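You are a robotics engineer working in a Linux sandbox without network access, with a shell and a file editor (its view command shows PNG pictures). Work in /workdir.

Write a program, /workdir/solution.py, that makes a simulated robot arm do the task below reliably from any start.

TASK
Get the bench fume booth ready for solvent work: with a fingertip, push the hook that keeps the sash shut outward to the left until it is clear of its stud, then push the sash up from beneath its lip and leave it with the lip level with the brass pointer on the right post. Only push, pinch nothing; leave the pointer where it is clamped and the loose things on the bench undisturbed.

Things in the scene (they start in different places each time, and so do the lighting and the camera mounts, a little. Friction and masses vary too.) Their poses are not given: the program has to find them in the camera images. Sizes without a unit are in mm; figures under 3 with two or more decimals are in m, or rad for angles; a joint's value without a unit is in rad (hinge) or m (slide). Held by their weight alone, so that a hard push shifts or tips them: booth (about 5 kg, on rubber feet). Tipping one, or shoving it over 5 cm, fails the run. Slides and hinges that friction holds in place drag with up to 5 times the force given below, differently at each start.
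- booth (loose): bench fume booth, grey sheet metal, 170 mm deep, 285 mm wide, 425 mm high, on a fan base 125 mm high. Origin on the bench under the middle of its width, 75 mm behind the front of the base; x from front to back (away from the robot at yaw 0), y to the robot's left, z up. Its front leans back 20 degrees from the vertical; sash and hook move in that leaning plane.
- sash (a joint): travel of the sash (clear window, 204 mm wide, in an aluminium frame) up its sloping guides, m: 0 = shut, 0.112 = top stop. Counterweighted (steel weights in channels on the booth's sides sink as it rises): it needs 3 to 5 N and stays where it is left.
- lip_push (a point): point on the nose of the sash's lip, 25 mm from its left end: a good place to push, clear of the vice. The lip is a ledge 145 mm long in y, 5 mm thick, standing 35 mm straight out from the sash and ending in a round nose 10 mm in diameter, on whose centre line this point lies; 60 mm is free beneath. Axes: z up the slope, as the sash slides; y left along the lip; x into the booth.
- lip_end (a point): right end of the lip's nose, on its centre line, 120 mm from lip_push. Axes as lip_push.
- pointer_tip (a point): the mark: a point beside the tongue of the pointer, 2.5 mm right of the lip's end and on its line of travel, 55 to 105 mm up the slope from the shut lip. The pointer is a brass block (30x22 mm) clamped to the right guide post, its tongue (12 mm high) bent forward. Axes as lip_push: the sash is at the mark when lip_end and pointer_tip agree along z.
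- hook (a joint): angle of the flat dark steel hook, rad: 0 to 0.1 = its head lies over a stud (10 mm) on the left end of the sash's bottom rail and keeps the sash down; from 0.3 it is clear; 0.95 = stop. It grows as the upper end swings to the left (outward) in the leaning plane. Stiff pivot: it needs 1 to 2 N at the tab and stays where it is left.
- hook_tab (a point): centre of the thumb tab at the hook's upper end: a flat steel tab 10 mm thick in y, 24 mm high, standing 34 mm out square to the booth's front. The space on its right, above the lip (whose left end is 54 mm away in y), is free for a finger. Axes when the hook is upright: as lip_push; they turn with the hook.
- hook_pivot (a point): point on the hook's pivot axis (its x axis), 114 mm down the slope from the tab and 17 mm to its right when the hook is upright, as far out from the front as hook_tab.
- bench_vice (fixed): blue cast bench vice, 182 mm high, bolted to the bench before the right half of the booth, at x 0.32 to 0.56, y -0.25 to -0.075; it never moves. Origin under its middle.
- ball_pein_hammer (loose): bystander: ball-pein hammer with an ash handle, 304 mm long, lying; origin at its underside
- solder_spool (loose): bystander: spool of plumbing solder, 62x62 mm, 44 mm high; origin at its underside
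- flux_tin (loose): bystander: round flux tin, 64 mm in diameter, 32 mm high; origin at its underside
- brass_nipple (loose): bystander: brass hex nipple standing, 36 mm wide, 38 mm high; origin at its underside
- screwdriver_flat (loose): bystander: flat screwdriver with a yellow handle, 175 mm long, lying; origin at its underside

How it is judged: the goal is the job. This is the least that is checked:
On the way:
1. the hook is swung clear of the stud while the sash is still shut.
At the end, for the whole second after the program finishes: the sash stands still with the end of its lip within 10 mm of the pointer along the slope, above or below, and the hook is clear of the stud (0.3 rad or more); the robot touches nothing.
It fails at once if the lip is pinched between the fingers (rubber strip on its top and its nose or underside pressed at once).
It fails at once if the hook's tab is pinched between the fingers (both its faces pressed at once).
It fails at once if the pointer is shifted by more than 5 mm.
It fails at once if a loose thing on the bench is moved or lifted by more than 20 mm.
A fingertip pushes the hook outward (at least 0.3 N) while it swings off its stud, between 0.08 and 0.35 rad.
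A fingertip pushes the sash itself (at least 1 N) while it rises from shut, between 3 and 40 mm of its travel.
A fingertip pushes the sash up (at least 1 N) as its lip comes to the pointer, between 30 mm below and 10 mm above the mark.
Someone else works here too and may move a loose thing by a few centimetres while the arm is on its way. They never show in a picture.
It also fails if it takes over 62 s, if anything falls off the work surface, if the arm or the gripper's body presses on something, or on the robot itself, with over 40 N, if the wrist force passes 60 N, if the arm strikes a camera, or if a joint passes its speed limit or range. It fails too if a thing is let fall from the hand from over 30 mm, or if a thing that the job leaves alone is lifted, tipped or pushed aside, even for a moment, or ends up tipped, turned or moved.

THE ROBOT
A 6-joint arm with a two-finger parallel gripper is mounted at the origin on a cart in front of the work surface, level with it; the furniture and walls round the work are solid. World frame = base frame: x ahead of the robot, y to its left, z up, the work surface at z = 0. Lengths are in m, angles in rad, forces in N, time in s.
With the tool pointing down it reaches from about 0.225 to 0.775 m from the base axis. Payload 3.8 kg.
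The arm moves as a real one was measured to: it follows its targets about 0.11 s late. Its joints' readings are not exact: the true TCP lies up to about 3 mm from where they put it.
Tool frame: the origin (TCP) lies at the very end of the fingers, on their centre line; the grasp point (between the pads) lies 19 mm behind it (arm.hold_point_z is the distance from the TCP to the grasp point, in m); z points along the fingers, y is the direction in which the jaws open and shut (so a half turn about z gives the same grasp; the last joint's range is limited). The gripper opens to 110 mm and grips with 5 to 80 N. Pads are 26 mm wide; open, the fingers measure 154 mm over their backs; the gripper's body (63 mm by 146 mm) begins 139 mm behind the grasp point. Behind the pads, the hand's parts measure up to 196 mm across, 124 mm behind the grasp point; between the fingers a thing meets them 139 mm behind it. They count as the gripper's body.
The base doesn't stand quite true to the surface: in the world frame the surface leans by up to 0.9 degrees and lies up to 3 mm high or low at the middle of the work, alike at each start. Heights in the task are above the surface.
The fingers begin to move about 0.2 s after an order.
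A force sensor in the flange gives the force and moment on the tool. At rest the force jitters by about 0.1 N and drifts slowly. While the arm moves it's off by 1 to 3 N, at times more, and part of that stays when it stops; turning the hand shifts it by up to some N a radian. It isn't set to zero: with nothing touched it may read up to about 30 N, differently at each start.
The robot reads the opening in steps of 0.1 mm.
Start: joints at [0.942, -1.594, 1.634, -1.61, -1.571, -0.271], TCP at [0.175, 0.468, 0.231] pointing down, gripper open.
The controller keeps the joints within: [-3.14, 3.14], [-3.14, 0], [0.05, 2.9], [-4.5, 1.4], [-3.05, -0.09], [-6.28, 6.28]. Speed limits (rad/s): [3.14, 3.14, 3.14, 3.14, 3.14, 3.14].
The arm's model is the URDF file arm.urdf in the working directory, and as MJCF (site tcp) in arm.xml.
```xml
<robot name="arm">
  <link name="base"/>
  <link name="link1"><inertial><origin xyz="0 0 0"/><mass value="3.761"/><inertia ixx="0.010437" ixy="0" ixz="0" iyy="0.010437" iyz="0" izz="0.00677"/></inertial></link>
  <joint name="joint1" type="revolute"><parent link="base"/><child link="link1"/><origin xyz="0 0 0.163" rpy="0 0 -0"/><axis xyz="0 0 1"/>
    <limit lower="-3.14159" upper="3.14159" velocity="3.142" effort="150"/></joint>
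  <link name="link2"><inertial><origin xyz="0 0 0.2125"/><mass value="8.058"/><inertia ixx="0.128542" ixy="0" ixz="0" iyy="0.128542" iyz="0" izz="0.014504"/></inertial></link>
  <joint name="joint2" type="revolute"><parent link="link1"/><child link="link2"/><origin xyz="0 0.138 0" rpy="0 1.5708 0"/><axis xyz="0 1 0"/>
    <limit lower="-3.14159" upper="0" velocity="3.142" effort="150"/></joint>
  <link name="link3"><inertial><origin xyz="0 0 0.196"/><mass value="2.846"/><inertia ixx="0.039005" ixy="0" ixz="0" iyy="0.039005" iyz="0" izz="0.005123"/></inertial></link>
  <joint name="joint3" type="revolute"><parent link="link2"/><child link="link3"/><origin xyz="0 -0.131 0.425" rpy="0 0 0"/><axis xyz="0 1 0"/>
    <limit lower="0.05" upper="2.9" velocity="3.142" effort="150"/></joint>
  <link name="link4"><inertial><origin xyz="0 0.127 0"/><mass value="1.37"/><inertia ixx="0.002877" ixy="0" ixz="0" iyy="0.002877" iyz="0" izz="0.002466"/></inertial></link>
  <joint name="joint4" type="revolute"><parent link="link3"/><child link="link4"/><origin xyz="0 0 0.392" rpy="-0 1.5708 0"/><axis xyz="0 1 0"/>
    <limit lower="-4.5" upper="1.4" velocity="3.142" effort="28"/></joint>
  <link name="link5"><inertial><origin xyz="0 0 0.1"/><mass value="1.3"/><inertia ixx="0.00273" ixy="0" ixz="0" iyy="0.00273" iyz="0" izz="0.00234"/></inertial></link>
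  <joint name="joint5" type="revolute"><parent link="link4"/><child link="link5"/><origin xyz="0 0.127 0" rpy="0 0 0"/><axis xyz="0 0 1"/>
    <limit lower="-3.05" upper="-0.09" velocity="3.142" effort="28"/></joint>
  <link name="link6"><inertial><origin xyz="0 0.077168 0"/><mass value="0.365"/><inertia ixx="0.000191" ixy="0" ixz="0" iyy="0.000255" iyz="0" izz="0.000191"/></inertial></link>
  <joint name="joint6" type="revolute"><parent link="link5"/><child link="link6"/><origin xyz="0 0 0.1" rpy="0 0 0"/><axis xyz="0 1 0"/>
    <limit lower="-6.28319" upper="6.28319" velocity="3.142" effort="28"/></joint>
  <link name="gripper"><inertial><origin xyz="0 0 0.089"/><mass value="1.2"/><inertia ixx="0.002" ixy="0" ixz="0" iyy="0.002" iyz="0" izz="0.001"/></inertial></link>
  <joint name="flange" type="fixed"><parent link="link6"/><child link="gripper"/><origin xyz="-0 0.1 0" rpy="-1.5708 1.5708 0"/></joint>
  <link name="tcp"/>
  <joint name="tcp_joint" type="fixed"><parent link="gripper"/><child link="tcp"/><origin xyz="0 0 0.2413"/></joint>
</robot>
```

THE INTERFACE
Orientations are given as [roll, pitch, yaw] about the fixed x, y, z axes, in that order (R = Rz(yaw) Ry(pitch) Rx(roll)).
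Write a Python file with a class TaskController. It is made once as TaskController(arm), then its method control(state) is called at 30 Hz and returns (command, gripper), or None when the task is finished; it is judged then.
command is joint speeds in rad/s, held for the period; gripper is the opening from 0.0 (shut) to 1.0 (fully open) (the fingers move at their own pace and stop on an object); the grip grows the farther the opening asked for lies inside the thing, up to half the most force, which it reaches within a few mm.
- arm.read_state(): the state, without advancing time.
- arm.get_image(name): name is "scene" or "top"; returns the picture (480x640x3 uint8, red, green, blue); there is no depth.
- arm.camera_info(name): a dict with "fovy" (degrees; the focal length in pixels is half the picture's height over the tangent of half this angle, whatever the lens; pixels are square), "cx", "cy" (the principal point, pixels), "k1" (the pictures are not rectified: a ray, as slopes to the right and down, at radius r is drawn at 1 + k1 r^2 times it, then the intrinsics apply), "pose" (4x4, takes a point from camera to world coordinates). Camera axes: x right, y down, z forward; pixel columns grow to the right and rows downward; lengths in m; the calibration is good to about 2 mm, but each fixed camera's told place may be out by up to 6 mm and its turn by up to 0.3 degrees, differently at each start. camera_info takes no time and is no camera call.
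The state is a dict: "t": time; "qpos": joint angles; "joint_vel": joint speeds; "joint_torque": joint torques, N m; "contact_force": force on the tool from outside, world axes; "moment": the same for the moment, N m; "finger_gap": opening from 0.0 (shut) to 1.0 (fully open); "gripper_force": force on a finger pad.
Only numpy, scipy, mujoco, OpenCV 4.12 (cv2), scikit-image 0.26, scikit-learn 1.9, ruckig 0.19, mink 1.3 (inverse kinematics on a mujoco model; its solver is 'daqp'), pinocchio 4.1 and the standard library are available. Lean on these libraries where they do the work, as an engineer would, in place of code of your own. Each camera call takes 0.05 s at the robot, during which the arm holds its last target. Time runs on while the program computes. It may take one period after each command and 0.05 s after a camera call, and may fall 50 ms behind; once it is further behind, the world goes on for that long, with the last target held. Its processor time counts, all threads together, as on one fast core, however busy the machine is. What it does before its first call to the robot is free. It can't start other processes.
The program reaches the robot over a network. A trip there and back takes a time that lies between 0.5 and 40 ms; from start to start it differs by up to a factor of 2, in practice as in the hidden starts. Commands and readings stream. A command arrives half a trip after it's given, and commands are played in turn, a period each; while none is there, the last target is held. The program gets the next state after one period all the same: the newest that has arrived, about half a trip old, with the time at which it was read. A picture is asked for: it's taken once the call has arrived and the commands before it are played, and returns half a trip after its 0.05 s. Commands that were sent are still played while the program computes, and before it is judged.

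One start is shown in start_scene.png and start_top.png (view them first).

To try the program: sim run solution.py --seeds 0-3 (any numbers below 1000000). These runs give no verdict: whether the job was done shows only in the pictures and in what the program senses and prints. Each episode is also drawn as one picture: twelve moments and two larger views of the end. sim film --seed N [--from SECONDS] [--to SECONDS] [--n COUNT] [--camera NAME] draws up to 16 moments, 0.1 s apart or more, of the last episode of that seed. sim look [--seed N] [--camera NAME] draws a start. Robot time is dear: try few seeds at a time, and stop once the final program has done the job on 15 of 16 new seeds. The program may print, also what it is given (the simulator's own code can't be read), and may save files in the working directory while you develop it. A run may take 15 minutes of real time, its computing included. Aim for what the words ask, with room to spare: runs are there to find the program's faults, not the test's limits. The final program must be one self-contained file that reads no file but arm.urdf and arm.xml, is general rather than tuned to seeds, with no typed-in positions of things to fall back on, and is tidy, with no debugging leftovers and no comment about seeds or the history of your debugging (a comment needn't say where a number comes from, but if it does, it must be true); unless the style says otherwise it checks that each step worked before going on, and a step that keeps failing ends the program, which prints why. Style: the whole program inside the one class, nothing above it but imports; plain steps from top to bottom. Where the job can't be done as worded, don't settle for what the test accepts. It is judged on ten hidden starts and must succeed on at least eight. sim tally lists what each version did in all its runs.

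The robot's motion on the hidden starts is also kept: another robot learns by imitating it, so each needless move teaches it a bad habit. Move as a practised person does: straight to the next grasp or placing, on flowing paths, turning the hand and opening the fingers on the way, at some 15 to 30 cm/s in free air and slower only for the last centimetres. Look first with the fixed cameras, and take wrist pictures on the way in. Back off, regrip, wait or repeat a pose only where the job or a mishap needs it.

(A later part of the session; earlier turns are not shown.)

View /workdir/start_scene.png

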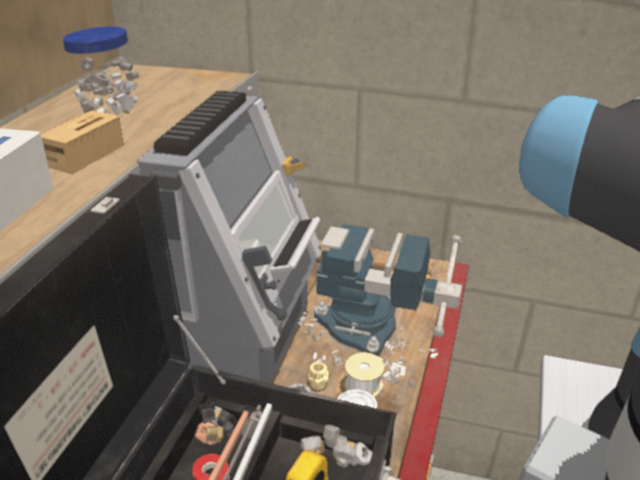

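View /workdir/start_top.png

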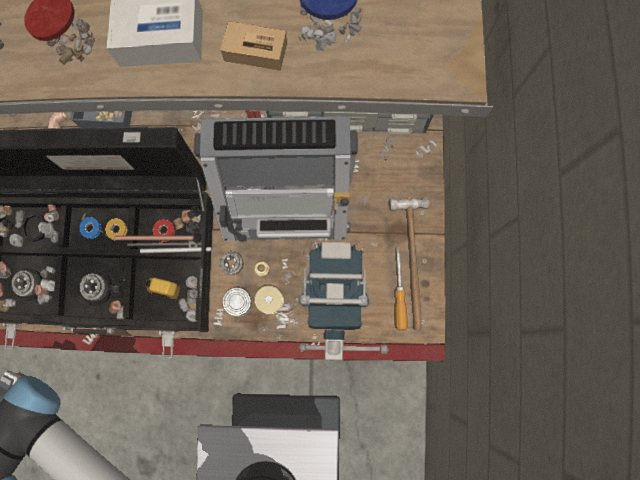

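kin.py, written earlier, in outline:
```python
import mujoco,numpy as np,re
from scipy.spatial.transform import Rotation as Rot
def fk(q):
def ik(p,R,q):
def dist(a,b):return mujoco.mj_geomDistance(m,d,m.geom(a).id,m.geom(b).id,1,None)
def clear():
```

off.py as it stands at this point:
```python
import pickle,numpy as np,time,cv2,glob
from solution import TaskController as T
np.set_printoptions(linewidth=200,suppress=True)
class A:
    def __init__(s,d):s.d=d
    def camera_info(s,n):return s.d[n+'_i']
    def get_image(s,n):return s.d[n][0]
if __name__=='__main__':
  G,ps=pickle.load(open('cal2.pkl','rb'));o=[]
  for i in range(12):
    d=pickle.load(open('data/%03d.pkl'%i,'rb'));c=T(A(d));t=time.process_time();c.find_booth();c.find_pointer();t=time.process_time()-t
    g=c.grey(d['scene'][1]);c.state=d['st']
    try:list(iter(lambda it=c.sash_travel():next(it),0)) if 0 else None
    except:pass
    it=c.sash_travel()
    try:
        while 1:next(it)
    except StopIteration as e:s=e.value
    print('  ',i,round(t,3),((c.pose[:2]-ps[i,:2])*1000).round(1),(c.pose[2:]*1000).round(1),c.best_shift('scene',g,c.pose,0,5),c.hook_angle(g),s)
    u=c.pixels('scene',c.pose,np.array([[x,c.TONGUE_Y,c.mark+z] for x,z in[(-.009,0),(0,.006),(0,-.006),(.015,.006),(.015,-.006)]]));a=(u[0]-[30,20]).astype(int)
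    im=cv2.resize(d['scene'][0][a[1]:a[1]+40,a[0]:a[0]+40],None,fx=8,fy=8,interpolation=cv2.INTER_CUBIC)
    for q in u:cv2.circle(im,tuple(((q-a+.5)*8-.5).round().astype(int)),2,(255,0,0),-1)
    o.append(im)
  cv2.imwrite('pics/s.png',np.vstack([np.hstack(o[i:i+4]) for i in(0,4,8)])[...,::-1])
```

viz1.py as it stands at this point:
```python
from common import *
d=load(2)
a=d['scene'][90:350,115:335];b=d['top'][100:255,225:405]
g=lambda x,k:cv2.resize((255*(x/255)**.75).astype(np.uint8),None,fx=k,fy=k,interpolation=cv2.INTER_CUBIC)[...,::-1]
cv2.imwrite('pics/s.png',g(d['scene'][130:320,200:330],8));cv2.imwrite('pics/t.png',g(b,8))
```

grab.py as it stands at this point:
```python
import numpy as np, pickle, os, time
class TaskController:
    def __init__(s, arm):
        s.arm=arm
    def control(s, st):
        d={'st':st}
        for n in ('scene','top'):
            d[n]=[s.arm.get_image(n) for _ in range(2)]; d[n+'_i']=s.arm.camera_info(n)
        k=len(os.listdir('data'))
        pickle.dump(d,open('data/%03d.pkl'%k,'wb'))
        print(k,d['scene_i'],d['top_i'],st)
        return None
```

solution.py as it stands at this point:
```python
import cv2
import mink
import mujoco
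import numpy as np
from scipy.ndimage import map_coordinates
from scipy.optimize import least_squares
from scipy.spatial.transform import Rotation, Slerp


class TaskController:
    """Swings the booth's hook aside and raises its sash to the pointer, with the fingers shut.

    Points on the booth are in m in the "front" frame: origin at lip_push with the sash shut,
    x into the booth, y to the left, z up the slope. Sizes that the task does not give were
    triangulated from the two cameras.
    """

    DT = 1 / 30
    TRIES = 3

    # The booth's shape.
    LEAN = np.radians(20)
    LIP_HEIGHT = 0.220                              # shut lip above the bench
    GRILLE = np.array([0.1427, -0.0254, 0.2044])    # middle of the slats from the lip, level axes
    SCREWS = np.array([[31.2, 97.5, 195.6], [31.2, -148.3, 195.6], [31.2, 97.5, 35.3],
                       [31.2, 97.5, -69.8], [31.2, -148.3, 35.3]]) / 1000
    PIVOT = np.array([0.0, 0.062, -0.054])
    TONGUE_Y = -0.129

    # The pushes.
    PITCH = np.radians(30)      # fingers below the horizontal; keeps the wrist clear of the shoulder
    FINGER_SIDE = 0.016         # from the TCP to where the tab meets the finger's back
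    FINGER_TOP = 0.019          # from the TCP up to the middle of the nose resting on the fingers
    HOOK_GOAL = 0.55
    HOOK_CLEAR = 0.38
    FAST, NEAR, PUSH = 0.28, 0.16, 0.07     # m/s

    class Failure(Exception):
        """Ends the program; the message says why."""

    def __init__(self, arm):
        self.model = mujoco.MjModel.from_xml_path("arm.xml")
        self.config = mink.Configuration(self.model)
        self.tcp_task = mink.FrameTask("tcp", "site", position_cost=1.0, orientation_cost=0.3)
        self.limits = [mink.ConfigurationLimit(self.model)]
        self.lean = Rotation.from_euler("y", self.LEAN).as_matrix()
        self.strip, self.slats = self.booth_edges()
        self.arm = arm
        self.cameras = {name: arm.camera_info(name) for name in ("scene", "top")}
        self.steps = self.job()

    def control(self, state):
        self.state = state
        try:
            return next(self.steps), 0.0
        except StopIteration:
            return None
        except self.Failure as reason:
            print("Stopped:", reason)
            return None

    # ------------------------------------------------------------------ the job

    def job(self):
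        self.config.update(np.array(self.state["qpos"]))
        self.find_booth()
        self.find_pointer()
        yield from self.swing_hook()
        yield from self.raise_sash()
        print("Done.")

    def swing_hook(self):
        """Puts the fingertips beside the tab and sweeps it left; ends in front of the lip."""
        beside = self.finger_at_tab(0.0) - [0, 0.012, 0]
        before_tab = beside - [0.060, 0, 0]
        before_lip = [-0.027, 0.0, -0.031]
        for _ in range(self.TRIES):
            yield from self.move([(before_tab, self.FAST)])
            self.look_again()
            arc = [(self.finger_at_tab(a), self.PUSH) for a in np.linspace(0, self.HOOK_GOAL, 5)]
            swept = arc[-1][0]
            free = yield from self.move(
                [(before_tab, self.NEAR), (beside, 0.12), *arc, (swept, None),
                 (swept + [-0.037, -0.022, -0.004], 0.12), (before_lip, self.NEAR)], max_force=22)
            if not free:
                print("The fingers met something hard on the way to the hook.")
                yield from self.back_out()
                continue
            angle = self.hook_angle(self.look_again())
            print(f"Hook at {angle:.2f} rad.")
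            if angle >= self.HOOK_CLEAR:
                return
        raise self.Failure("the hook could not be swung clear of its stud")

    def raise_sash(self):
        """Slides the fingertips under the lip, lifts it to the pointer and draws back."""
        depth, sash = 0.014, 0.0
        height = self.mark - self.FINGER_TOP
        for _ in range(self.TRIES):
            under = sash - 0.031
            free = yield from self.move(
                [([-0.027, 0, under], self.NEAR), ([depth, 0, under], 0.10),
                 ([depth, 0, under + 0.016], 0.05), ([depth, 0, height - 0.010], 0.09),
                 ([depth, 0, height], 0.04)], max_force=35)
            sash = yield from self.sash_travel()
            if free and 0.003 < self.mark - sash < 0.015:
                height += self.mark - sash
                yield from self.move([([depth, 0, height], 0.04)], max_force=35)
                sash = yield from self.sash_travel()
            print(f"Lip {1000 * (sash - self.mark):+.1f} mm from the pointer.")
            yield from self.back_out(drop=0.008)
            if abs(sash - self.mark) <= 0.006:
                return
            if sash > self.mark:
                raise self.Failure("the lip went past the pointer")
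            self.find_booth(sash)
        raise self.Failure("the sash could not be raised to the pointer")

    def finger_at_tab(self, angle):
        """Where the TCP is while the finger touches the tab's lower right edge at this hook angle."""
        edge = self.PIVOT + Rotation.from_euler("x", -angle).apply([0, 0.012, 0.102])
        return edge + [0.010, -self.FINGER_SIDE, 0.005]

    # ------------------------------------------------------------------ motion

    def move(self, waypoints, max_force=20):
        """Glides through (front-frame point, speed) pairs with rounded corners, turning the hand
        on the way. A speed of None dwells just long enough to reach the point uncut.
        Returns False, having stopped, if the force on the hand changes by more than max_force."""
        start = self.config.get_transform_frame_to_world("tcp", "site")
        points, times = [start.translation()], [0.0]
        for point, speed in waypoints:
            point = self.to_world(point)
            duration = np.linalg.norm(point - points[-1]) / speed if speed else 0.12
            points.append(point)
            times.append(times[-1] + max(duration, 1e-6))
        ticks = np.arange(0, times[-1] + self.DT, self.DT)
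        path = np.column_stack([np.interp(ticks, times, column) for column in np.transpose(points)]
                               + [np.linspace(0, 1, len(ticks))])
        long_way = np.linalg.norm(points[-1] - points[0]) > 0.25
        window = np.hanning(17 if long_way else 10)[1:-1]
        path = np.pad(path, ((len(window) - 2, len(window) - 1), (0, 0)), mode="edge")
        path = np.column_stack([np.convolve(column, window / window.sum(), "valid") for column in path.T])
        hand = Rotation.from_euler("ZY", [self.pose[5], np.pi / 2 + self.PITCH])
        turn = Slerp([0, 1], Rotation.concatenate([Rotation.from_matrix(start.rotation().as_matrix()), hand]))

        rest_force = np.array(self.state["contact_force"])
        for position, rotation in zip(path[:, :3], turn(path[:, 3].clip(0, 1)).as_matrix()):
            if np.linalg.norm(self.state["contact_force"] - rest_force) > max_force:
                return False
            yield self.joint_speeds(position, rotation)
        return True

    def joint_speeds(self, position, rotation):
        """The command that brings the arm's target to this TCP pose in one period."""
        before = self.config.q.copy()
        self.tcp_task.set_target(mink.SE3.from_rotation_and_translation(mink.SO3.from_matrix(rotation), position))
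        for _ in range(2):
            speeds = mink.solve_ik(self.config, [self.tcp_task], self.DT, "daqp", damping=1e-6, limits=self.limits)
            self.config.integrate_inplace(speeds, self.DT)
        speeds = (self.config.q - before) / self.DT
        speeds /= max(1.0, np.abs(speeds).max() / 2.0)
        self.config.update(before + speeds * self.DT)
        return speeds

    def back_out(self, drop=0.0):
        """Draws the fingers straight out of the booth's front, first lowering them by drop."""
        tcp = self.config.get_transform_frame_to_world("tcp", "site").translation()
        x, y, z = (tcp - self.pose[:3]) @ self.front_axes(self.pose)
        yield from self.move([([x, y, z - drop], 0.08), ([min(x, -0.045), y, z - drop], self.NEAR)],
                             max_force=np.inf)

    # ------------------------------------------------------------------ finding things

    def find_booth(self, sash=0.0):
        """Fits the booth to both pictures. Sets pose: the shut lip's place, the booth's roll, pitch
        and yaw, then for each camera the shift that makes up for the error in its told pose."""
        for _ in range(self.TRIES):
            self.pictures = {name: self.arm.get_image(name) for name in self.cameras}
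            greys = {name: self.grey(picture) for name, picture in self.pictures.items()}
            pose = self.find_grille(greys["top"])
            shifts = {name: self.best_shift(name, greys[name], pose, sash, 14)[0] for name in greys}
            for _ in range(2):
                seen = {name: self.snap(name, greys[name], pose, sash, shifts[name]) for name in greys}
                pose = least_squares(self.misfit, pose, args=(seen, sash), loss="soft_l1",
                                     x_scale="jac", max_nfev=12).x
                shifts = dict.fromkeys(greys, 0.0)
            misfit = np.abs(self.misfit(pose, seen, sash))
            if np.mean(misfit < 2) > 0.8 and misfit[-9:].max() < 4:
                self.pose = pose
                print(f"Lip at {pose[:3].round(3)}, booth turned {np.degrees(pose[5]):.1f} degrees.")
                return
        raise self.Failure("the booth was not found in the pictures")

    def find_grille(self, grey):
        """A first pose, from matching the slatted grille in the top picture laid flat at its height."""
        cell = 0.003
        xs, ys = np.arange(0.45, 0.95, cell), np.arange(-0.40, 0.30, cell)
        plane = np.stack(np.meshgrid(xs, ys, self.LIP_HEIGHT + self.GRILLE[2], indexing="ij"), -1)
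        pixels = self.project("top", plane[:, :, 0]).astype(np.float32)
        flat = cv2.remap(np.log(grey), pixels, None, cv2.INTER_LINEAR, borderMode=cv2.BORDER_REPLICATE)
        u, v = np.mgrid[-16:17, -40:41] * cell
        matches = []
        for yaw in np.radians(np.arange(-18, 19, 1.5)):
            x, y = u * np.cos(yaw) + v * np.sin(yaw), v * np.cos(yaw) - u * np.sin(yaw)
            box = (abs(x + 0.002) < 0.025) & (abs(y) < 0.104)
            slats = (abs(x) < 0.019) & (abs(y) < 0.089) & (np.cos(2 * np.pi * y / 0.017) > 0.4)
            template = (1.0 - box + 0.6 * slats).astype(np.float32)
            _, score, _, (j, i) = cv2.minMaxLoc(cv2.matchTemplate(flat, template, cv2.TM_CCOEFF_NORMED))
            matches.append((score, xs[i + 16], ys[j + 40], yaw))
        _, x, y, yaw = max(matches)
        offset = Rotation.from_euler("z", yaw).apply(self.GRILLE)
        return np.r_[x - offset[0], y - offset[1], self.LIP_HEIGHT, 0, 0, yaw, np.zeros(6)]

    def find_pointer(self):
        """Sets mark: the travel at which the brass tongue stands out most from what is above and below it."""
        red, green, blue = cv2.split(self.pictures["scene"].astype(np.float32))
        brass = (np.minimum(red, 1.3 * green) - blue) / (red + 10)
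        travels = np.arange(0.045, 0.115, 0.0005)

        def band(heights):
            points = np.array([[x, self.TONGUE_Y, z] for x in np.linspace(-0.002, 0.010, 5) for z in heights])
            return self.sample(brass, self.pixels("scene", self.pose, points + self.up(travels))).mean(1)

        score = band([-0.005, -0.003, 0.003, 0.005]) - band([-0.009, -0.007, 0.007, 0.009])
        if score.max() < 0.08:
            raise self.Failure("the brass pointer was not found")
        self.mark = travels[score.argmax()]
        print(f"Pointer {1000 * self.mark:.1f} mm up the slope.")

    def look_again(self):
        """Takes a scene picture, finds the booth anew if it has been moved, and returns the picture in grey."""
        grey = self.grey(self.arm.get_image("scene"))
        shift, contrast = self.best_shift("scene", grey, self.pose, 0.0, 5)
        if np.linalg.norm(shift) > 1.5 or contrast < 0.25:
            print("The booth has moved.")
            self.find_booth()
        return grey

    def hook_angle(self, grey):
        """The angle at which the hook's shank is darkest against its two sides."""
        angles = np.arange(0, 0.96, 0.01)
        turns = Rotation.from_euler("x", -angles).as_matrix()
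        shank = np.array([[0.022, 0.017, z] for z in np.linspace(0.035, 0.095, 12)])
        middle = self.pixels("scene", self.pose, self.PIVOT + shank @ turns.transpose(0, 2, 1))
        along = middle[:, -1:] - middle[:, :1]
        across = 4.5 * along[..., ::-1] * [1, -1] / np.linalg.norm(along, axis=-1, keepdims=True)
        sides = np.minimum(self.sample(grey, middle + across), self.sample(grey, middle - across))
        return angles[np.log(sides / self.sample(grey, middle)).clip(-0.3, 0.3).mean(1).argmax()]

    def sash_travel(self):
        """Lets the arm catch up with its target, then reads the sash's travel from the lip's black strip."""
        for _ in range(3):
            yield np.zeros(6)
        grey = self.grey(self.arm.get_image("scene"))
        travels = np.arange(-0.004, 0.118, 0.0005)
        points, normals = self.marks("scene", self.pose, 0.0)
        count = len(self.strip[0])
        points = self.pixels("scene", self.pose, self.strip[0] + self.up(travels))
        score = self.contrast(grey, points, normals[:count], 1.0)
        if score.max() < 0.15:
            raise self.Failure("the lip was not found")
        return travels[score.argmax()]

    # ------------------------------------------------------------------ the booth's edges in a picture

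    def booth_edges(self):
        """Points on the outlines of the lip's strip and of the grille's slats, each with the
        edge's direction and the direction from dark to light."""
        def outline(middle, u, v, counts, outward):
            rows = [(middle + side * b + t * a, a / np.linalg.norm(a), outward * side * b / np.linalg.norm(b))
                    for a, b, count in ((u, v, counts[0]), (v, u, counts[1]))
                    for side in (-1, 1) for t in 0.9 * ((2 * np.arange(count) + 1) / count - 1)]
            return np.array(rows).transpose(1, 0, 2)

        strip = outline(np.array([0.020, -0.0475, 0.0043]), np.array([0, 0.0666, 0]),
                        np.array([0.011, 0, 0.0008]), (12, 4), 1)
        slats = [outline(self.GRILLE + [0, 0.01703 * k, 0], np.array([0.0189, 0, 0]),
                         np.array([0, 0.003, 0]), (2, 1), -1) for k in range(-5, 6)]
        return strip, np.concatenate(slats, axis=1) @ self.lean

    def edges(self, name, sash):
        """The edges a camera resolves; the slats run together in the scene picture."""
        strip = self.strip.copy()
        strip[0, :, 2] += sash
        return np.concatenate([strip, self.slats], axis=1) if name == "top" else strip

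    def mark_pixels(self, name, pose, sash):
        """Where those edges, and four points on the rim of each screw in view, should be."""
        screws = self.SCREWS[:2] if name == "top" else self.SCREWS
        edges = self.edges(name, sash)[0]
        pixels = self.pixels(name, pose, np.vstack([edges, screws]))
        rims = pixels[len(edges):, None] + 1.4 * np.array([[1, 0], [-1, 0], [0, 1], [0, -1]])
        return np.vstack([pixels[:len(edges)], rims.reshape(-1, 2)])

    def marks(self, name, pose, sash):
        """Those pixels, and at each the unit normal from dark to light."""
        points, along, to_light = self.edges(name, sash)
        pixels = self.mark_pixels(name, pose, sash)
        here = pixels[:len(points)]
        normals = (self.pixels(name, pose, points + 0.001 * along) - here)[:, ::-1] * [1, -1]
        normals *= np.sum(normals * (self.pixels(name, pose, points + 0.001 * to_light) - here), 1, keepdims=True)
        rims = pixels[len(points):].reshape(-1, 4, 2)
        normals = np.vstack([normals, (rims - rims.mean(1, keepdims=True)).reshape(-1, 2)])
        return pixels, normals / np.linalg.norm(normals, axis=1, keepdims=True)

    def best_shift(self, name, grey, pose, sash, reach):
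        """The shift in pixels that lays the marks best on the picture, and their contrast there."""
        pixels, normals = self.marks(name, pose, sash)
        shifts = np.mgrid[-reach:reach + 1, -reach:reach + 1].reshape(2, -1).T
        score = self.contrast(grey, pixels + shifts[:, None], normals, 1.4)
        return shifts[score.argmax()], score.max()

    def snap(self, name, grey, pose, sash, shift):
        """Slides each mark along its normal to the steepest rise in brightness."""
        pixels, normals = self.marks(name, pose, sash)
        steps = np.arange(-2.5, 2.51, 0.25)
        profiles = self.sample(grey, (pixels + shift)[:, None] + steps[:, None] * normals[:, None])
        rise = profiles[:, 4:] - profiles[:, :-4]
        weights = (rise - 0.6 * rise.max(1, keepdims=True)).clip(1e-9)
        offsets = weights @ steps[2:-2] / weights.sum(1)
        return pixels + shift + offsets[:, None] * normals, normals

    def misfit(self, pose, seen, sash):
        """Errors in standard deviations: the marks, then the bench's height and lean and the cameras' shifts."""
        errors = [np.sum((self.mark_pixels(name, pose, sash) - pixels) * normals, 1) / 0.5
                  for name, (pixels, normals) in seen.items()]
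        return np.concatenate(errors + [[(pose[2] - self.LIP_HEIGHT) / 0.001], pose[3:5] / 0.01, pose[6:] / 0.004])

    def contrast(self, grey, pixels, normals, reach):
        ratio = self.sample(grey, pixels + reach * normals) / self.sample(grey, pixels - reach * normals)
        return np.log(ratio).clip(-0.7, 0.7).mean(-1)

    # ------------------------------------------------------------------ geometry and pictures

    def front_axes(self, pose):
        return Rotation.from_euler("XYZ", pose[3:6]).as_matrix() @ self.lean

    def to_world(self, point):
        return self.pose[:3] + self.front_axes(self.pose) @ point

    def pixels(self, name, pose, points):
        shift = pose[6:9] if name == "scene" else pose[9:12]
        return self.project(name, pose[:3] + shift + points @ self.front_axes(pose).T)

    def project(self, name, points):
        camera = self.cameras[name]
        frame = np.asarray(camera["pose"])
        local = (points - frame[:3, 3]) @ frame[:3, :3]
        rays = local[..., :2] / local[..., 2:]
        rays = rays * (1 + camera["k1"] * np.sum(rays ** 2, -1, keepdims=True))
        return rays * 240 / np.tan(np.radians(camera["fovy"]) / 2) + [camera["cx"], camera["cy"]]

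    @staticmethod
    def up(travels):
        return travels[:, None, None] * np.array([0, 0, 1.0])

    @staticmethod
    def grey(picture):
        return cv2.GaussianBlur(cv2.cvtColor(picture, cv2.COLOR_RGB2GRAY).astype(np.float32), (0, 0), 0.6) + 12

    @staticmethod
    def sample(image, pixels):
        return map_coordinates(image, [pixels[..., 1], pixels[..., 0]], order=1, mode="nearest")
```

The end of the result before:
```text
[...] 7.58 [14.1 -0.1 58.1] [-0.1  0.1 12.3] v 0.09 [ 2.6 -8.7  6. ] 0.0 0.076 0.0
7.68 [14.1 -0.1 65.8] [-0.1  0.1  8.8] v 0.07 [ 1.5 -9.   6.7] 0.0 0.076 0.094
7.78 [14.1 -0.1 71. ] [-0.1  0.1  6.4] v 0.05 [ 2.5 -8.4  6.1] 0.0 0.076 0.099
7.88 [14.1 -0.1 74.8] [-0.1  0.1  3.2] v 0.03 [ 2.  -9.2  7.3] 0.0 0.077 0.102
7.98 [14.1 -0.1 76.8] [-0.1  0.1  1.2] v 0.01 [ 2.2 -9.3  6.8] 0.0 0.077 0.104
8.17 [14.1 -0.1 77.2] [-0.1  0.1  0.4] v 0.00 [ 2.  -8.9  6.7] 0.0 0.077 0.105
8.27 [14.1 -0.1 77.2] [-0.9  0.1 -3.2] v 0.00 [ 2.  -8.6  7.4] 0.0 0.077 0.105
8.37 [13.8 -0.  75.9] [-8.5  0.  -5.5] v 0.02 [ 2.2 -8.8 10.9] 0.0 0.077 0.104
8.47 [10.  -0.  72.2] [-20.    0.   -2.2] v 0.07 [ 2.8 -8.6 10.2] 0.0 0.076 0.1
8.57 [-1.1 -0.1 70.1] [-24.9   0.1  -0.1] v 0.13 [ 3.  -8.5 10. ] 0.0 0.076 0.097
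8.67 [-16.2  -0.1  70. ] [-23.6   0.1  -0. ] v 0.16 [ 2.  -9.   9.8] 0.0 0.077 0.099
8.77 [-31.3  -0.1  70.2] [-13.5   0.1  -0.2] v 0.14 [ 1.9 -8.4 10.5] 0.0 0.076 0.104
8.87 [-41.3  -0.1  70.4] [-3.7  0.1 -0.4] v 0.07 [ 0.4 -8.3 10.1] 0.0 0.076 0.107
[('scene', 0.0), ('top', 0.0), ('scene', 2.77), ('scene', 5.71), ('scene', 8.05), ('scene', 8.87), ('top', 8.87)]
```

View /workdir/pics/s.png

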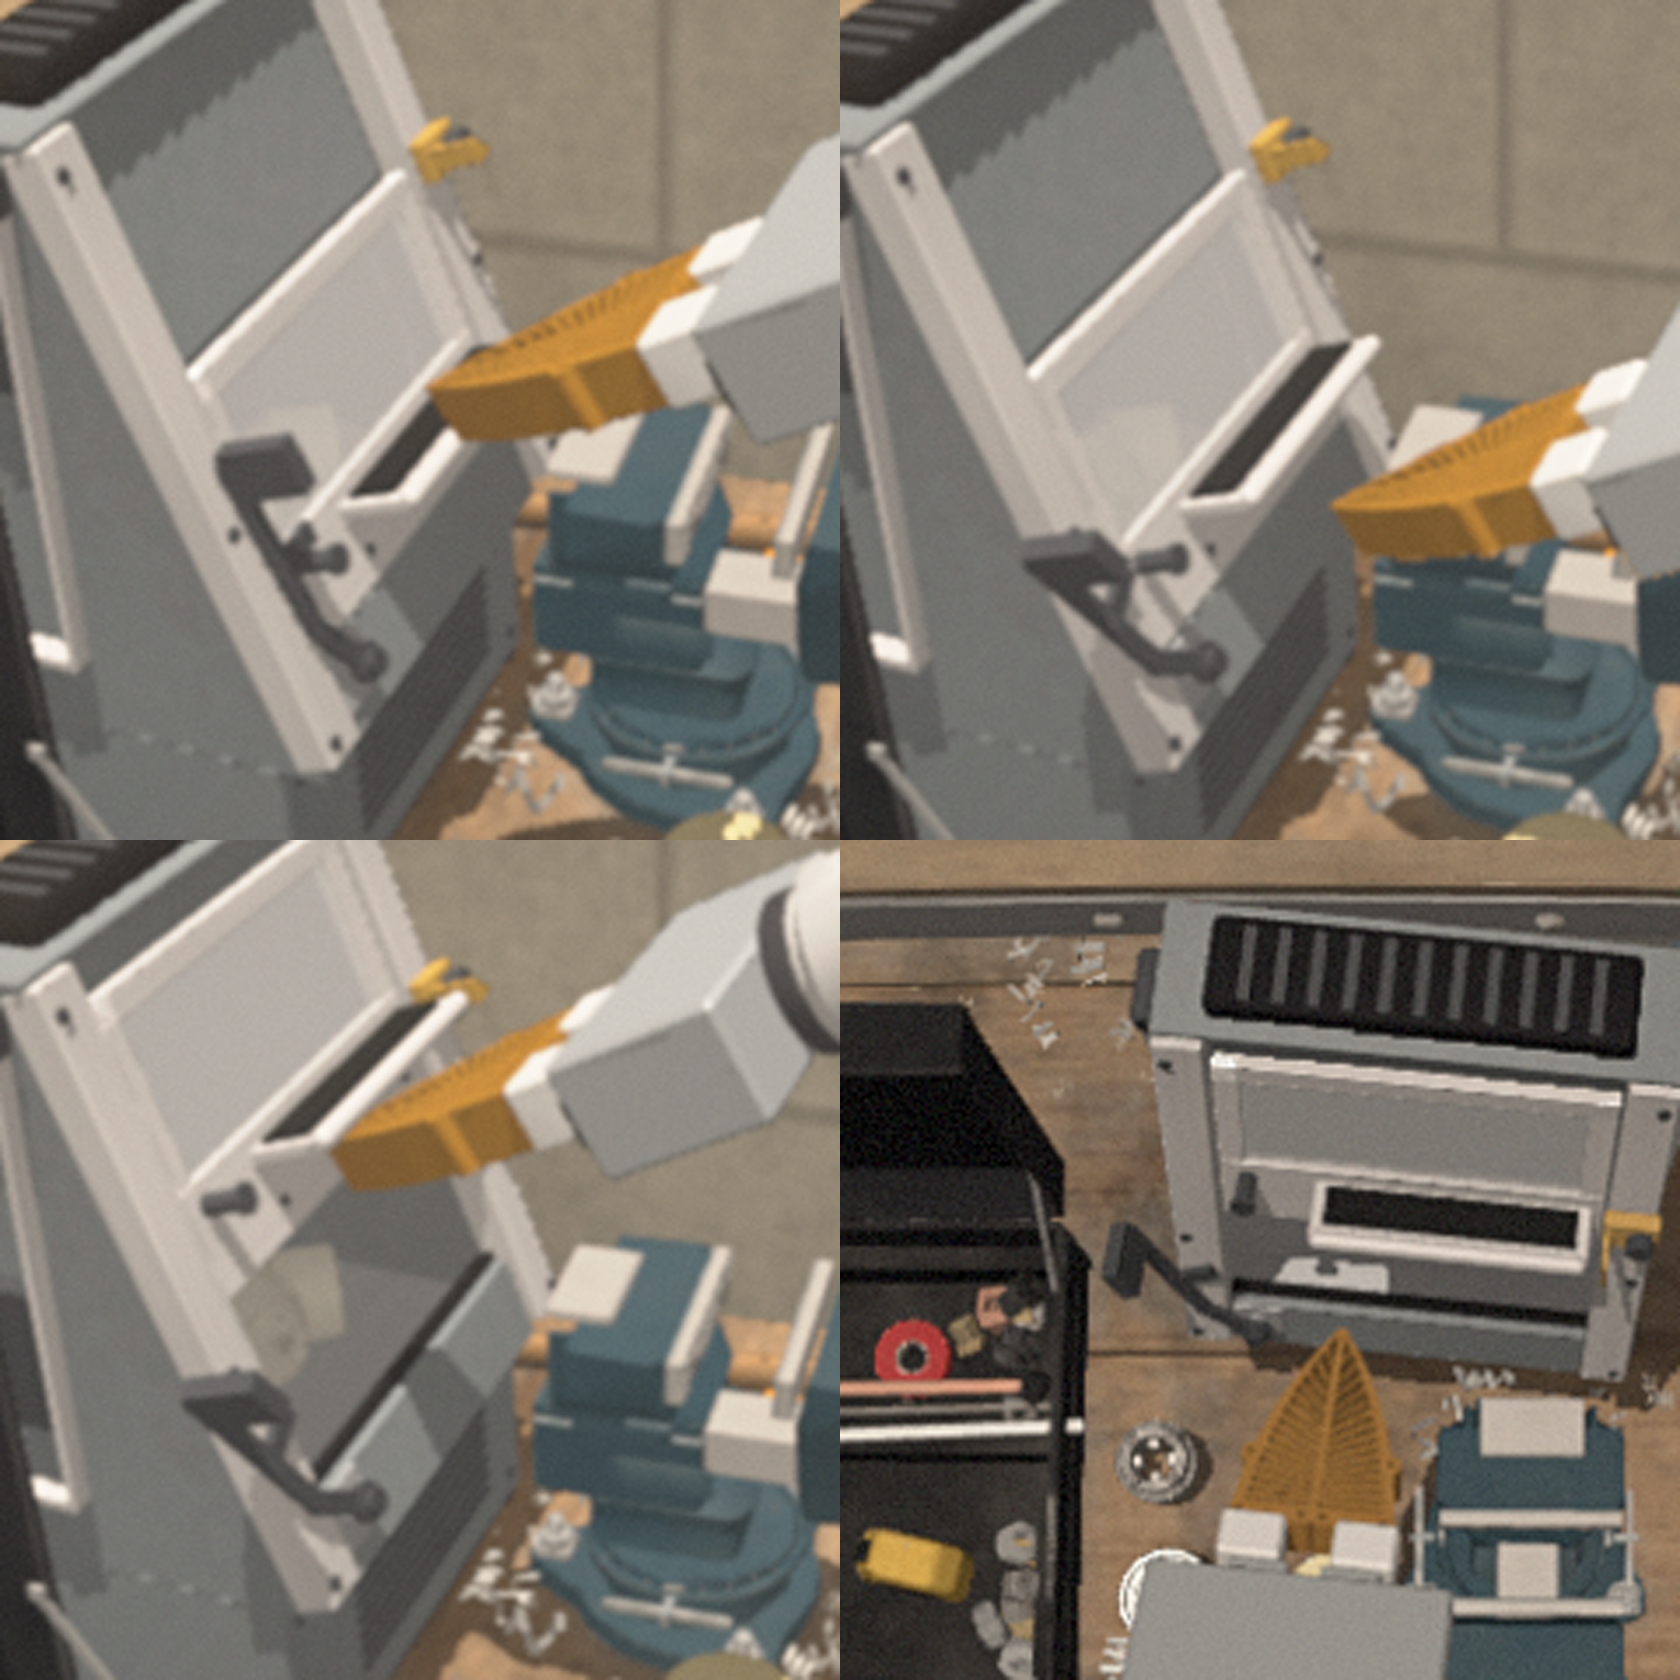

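```bash
cd /workdir; python3 - <<'E'
s=open('solution.py').read()
def r(a,b):
    global s
    assert a in s,a
    s=s.replace(a,b)
r('LIP_HEIGHT = 0.220 ','LIP_HEIGHT = 0.2214')
r('[0.1427, -0.0254, 0.2044]','[0.1422, -0.0254, 0.2030]')
s=s.replace('195.6','194.1').replace('35.3]','33.8]').replace('-69.8','-71.3')
r('0.062, -0.054]','0.062, -0.055]')
r('-0.0475, 0.0043]','-0.0475, 0.0028]')
r('FINGER_SIDE = 0.016','FINGER_SIDE = 0.010')
r('FINGER_TOP = 0.019','FINGER_TOP = 0.020')
r('- [0, 0.012, 0]','- [0, 0.014, 0]')
s=s.replace('0.031','0.032')
r('''            yield from self.move([(before_tab, self.FAST)])
''','''            if not (yield from self.move([(before_tab, self.FAST)], max_force=35)):
                raise self.Failure("the hand met something on its way to the booth")
''')
r('def move(self, waypoints, max_force=20)','def move(self, waypoints, max_force)')
r('''> max_force:
                return False''','''> max_force:
                yield from self.halt()
                return False''')
r('''    def back_out(''','''    def halt(self):
        """Brings the target, which runs ahead of the arm, back to where the arm is."""
        here = np.array(self.state["qpos"])
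        speeds = (here - self.config.q) / (4 * self.DT)
        self.config.update(here)
        for _ in range(4):
            yield speeds

    def back_out(''')
r('''        points, normals = self.marks("scene", self.pose, 0.0)
        count = len(self.strip[0])
        points = self.pixels("scene", self.pose, self.strip[0] + self.up(travels))
        score = self.contrast(grey, points, normals[:count], 1.0)''','''        normals = self.marks("scene", self.pose, 0.0)[1][:len(self.strip[0])]
        pixels = self.pixels("scene", self.pose, self.strip[0] + self.up(travels))
        score = self.contrast(grey, pixels, normals, 1.0)''')
open('solution.py','w').write(s)
E
cat solution.py wrap.txt > dbg.py; rm logs/*; sim run dbg.py --seeds 1-4 | grep -v drawn;  sim run dbg.py --seeds 11 | grep -v drawn
cat > ana2.py <<'E'
import sys,pickle,numpy as np,cv2,glob
from kin import fk,clear
from off import T,A
np.set_printoptions(linewidth=200,suppress=True)
rows=[]
for f in sorted(glob.glob('logs/*')):
    L=pickle.load(open(f,'rb'));c=T(A({n+'_i':v for n,v in L['cams'].items()}));c.pose=L['pose'];R=c.front_axes(c.pose)
    P=np.array([(fk(s['qpos'])[0]-c.pose[:3])@R*1000 for s,_,_ in L['log']]);F=np.array([s['contact_force']@R for s,_,_ in L['log']])
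    i=np.argmax(P[:,0]>-30);F=F-F[i-5:i].mean(0);j=P[:,1].argmin() ;k=i+P[i:,1].argmax()
    hook=F[i:k];on=i+np.argmax(hook[:,1]<-1.6);m=k+np.argmax(P[k:,1]<3);up=m+np.argmax(F[m:,2]<-2.5)
    S=[i for n,t,i in L['im'] if n=='scene']
    print(f,'hookF',F[on+3:k-3].mean(0).round(1),'on y',P[on,1].round(1),'between',np.abs(F[k+8:up-3]).max(0).round(1),'sashF',F[up+3:up+20].mean(0).round(1),'on z',P[up,2].round(1),[(round(float(c.best_shift('scene',c.grey(x),c.pose,0,5)[1]),2)) for x in S[:3]],[c.hook_angle(c.grey(x)) for x in S])
    a=c.hook_angle(c.grey(S[2]));row=[]
    from scipy.spatial.transform import Rotation as Rot
    tab=c.PIVOT+Rot.from_euler('x',-a).apply([[x,y,z] for x in(-.010,.024) for y in(.012,.022) for z in(.102,.126)])
    for n,im in(('scene',S[2]),('top',L['im'][-1][2])):
        u=c.pixels(n,c.pose,tab);o=(u.mean(0)-[25,25]).astype(int);im=cv2.resize((255*(im[o[1]:o[1]+70,o[0]:o[0]+70]/255)**.7).astype(np.uint8),None,fx=5,fy=5,interpolation=cv2.INTER_CUBIC)
        for q in u:cv2.circle(im,tuple(((q-o+.5)*5-.5).round().astype(int)),2,(255,0,0),-1)
        row.append(im)
    rows.append(np.vstack(row))
cv2.imwrite('pics/s.png',np.hstack(rows)[...,::-1])
E
python3 ana2.py
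```

View /workdir/pics/s.png

```text
seed 1: ran (9.9 s)
  peaks (forces smoothed over 0.04 s; joint_speed as a share of its limit): {'wrist_N': 7.38, 'joint_speed': 0.34}
  printed:
    Lip at [ 0.566 -0.017  0.221], booth turned 5.1 degrees.
    Pointer 70.5 mm up the slope.
    Hook at 0.61 rad.
    Lip -0.0 mm from the pointer.
    Done.
    logs/358792.pkl
seed 2: ran (10.16 s)
  peaks (forces smoothed over 0.04 s; joint_speed as a share of its limit): {'wrist_N': 7.32, 'joint_speed': 0.34}
  printed:
    Lip at [ 0.561 -0.045  0.221], booth turned -4.8 degrees.
    Pointer 85.5 mm up the slope.
    Hook at 0.59 rad.
    Lip +1.0 mm from the pointer.
    Done.
    logs/344795.pkl
seed 3: ran (9.87 s)
  peaks (forces smoothed over 0.04 s; joint_speed as a share of its limit): {'wrist_N': 5.95, 'joint_speed': 0.37}
  printed:
    Lip at [ 0.55  -0.064  0.222], booth turned 0.9 degrees.
    Pointer 60.0 mm up the slope.
    Hook at 0.59 rad.
    Lip +1.0 mm from the pointer.
    Done.
    logs/360092.pkl
seed 4: ran (10.23 s)
  peaks (forces smoothed over 0.04 s; joint_speed as a share of its limit): {'wrist_N': 4.78, 'joint_speed': 0.33}
  printed:
    Lip at [ 0.587 -0.033  0.221], booth turned -5.0 degrees.
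    Pointer 86.0 mm up the slope.
    Hook at 0.59 rad.
    Lip -1.0 mm from the pointer.
    Done.
    logs/361014.pkl
4 run
seed 11: ran (10.38 s)
  peaks (forces smoothed over 0.04 s; joint_speed as a share of its limit): {'wrist_N': 4.02, 'joint_speed': 0.34}
  printed:
    Lip at [ 0.557 -0.061  0.221], booth turned -5.5 degrees.
    Pointer 97.5 mm up the slope.
    Hook at 0.53 rad.
    Lip -2.0 mm from the pointer.
    Done.
    logs/336340.pkl
1 run
logs/336340.pkl hookF [ 0.2 -1.9  1. ] on y 72.1 between [1.7 1.8 1.2] sashF [ 0.5 -0.3 -3.8] on z -17.9 [0.57, 0.47, 0.57] [np.float64(0.06), np.float64(0.07), np.float64(0.53), np.float64(0.53), np.float64(0.53)]
logs/344795.pkl hookF [-1.9 -5.6 -0.9] on y 65.9 between [1.8 1.1 1.2] sashF [ 0.8 -0.1 -4.3] on z -21.3 [0.58, 0.45, 0.57] [np.float64(0.12), np.float64(0.12), np.float64(0.59), np.float64(0.59), np.float64(0.6)]
logs/358792.pkl hookF [-1.3 -6.  -1.2] on y 63.4 between [1.7 1.1 1. ] sashF [ 0.7  0.1 -3.7] on z -19.6 [0.53, 0.53, 0.54] [np.float64(0.16), np.float64(0.17), np.float64(0.61), np.float64(0.61), np.float64(0.61)]
logs/360092.pkl hookF [-0.8 -5.6  2. ] on y 67.9 between [1.9 1.2 1.3] sashF [ 1.2 -0.5 -4.1] on z -21.4 [0.56, 0.53, 0.56] [np.float64(0.12), np.float64(0.12), np.float64(0.59), np.float64(0.58), np.float64(0.59)]
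logs/361014.pkl hookF [ 0.4 -2.5 -0.3] on y 67.5 between [1.3 1.7 1.3] sashF [ 0.1 -0.5 -4.8] on z -18.3 [0.58, 0.48, 0.58] [np.float64(0.07), np.float64(0.07), np.float64(0.59), np.float64(0.58), np.float64(0.59)]
```

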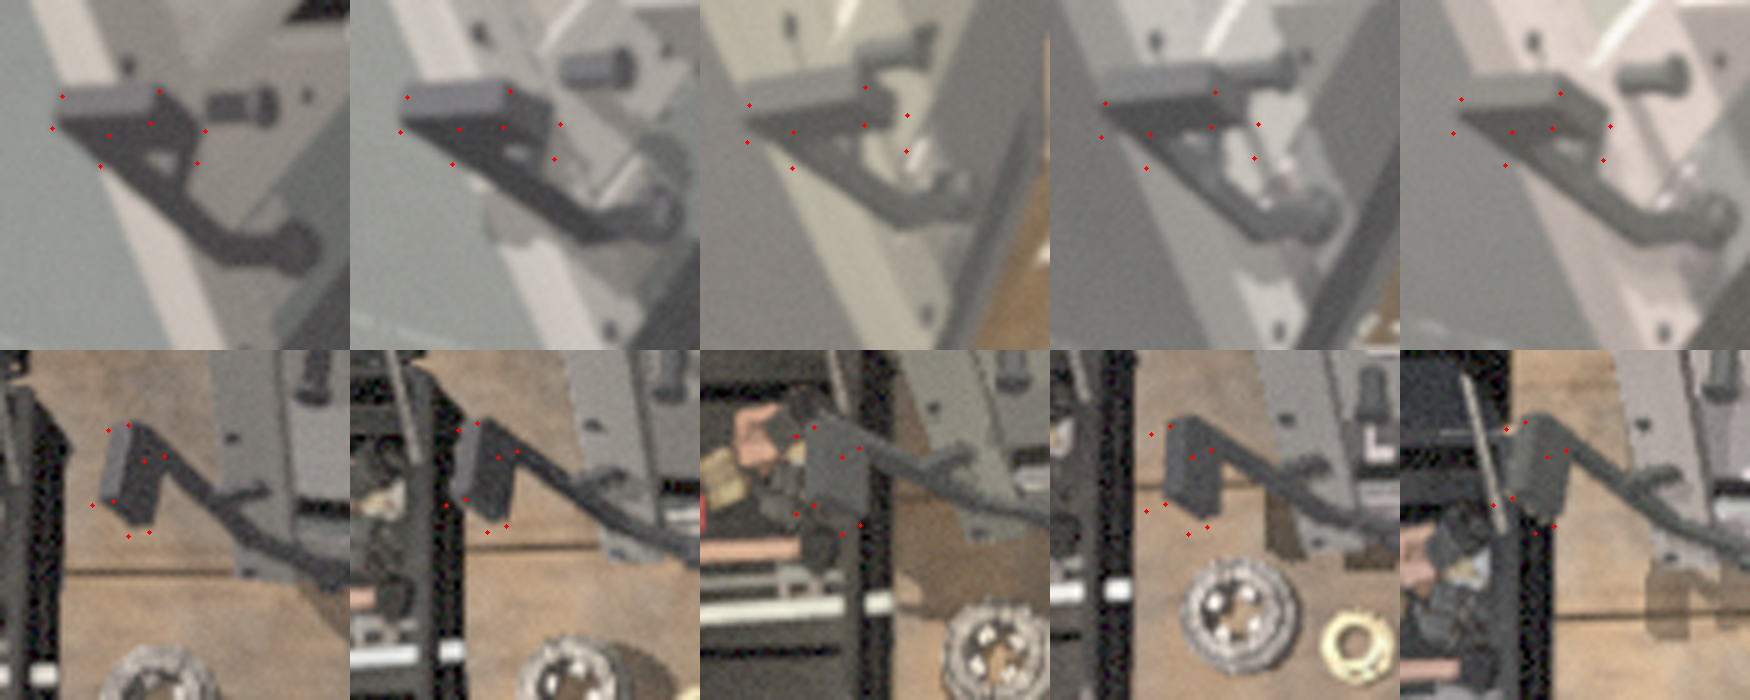

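```bash
cd /workdir; cat > t3.py <<'E'
import pickle,glob,numpy as np,io,contextlib
from off import A
src=open('solution.py').read()
for x,y in[(.022,.017),(.025,.017),(.025,.020),(.027,.018),(.024,.022),(.027,.021)]:
    ns={};exec(src.replace('[[0.022, 0.017, z]',f'[[{x}, {y}, z]'),ns);T=ns['TaskController'];a=[];b=[]
    for i in range(12):
        d=pickle.load(open('data/%03d.pkl'%i,'rb'));c=T(A(d))
        with contextlib.redirect_stdout(io.StringIO()):c.find_booth()
        a.append(c.hook_angle(c.grey(d['scene'][1])))
    for f in sorted(glob.glob('logs/*')):
        L=pickle.load(open(f,'rb'));c=T(A({n+'_i':v for n,v in L['cams'].items()}));c.pose=L['pose'];b.append(c.hook_angle(c.grey(L['im'][3][2])))
    print(x,y,np.round(a,2),np.round(b,2))
E
OMP_NUM_THREADS=1 python3 t3.py
```

```text
0.022 0.017 [0.12 0.17 0.14 0.12 0.07 0.15 0.13 0.18 0.11 0.22 0.12 0.06] [0.53 0.59 0.61 0.59 0.59]
0.025 0.017 [0.04 0.11 0.08 0.06 0.02 0.11 0.06 0.13 0.07 0.14 0.03 0.02] [0.51 0.58 0.58 0.56 0.57]
0.025 0.02 [0.   0.07 0.04 0.02 0.   0.07 0.02 0.09 0.03 0.1  0.   0.  ] [0.46 0.54 0.52 0.52 0.52]
0.027 0.018 [0.   0.02 0.04 0.03 0.   0.06 0.03 0.09 0.01 0.08 0.   0.  ] [0.48 0.53 0.51 0.53 0.54]
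0.024 0.022 [0.05 0.06 0.03 0.01 0.   0.06 0.06 0.07 0.02 0.08 0.   0.  ] [0.43 0.52 0.49 0.51 0.51]
0.027 0.021 [0.   0.   0.01 0.   0.   0.02 0.   0.03 0.   0.04 0.   0.  ] [0.41 0.49 0.47 0.49 0.5 ]
```

```bash
cd /workdir; sed -i 's/\[\[0.022, 0.017, z\]/[[0.026, 0.018, z]/' solution.py
cat solution.py > dbg.py; cat >> dbg.py <<'E'

Base=TaskController
class TaskController(Base):
    def find_pointer(s):
        super().find_pointer(); s.pose=s.pose+np.r_[-.012,.03,0,0,0,.05,np.zeros(6)]
E
sim run dbg.py --seeds 12
cat solution.py > dbg.py; cat >> dbg.py <<'E'

Base=TaskController
class TaskController(Base):
    HOOK_GOAL=0.25
    FINGER_TOP=0.028
    def hook_angle(s,g):
        s.HOOK_GOAL=0.55; return super().hook_angle(g)
E
sim run dbg.py --seeds 13
```

```text
seed 12: ran (9.95 s)
  peaks (forces smoothed over 0.04 s; joint_speed as a share of its limit): {'wrist_N': 4.64, 'joint_speed': 0.34}
  printed:
    Lip at [ 0.558 -0.003  0.221], booth turned -3.9 degrees.
    Pointer 73.0 mm up the slope.
    The booth has moved.
    Lip at [ 0.558 -0.003  0.221], booth turned -4.0 degrees.
    Hook at 0.55 rad.
    Lip -0.5 mm from the pointer.
    Done.
seed 12 drawn, picture: /workdir/pics/film_19_12.png
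1 run
seed 13: ran (13.36 s)
  peaks (forces smoothed over 0.04 s; joint_speed as a share of its limit): {'wrist_N': 4.25, 'joint_speed': 0.34}
  printed:
    Lip at [ 0.584 -0.011  0.222], booth turned -2.9 degrees.
    Pointer 59.0 mm up the slope.
    Hook at 0.29 rad.
    Hook at 0.56 rad.
    Lip -0.5 mm from the pointer.
    Done.
seed 13 drawn, picture: /workdir/pics/film_20_13.png
1 run
```

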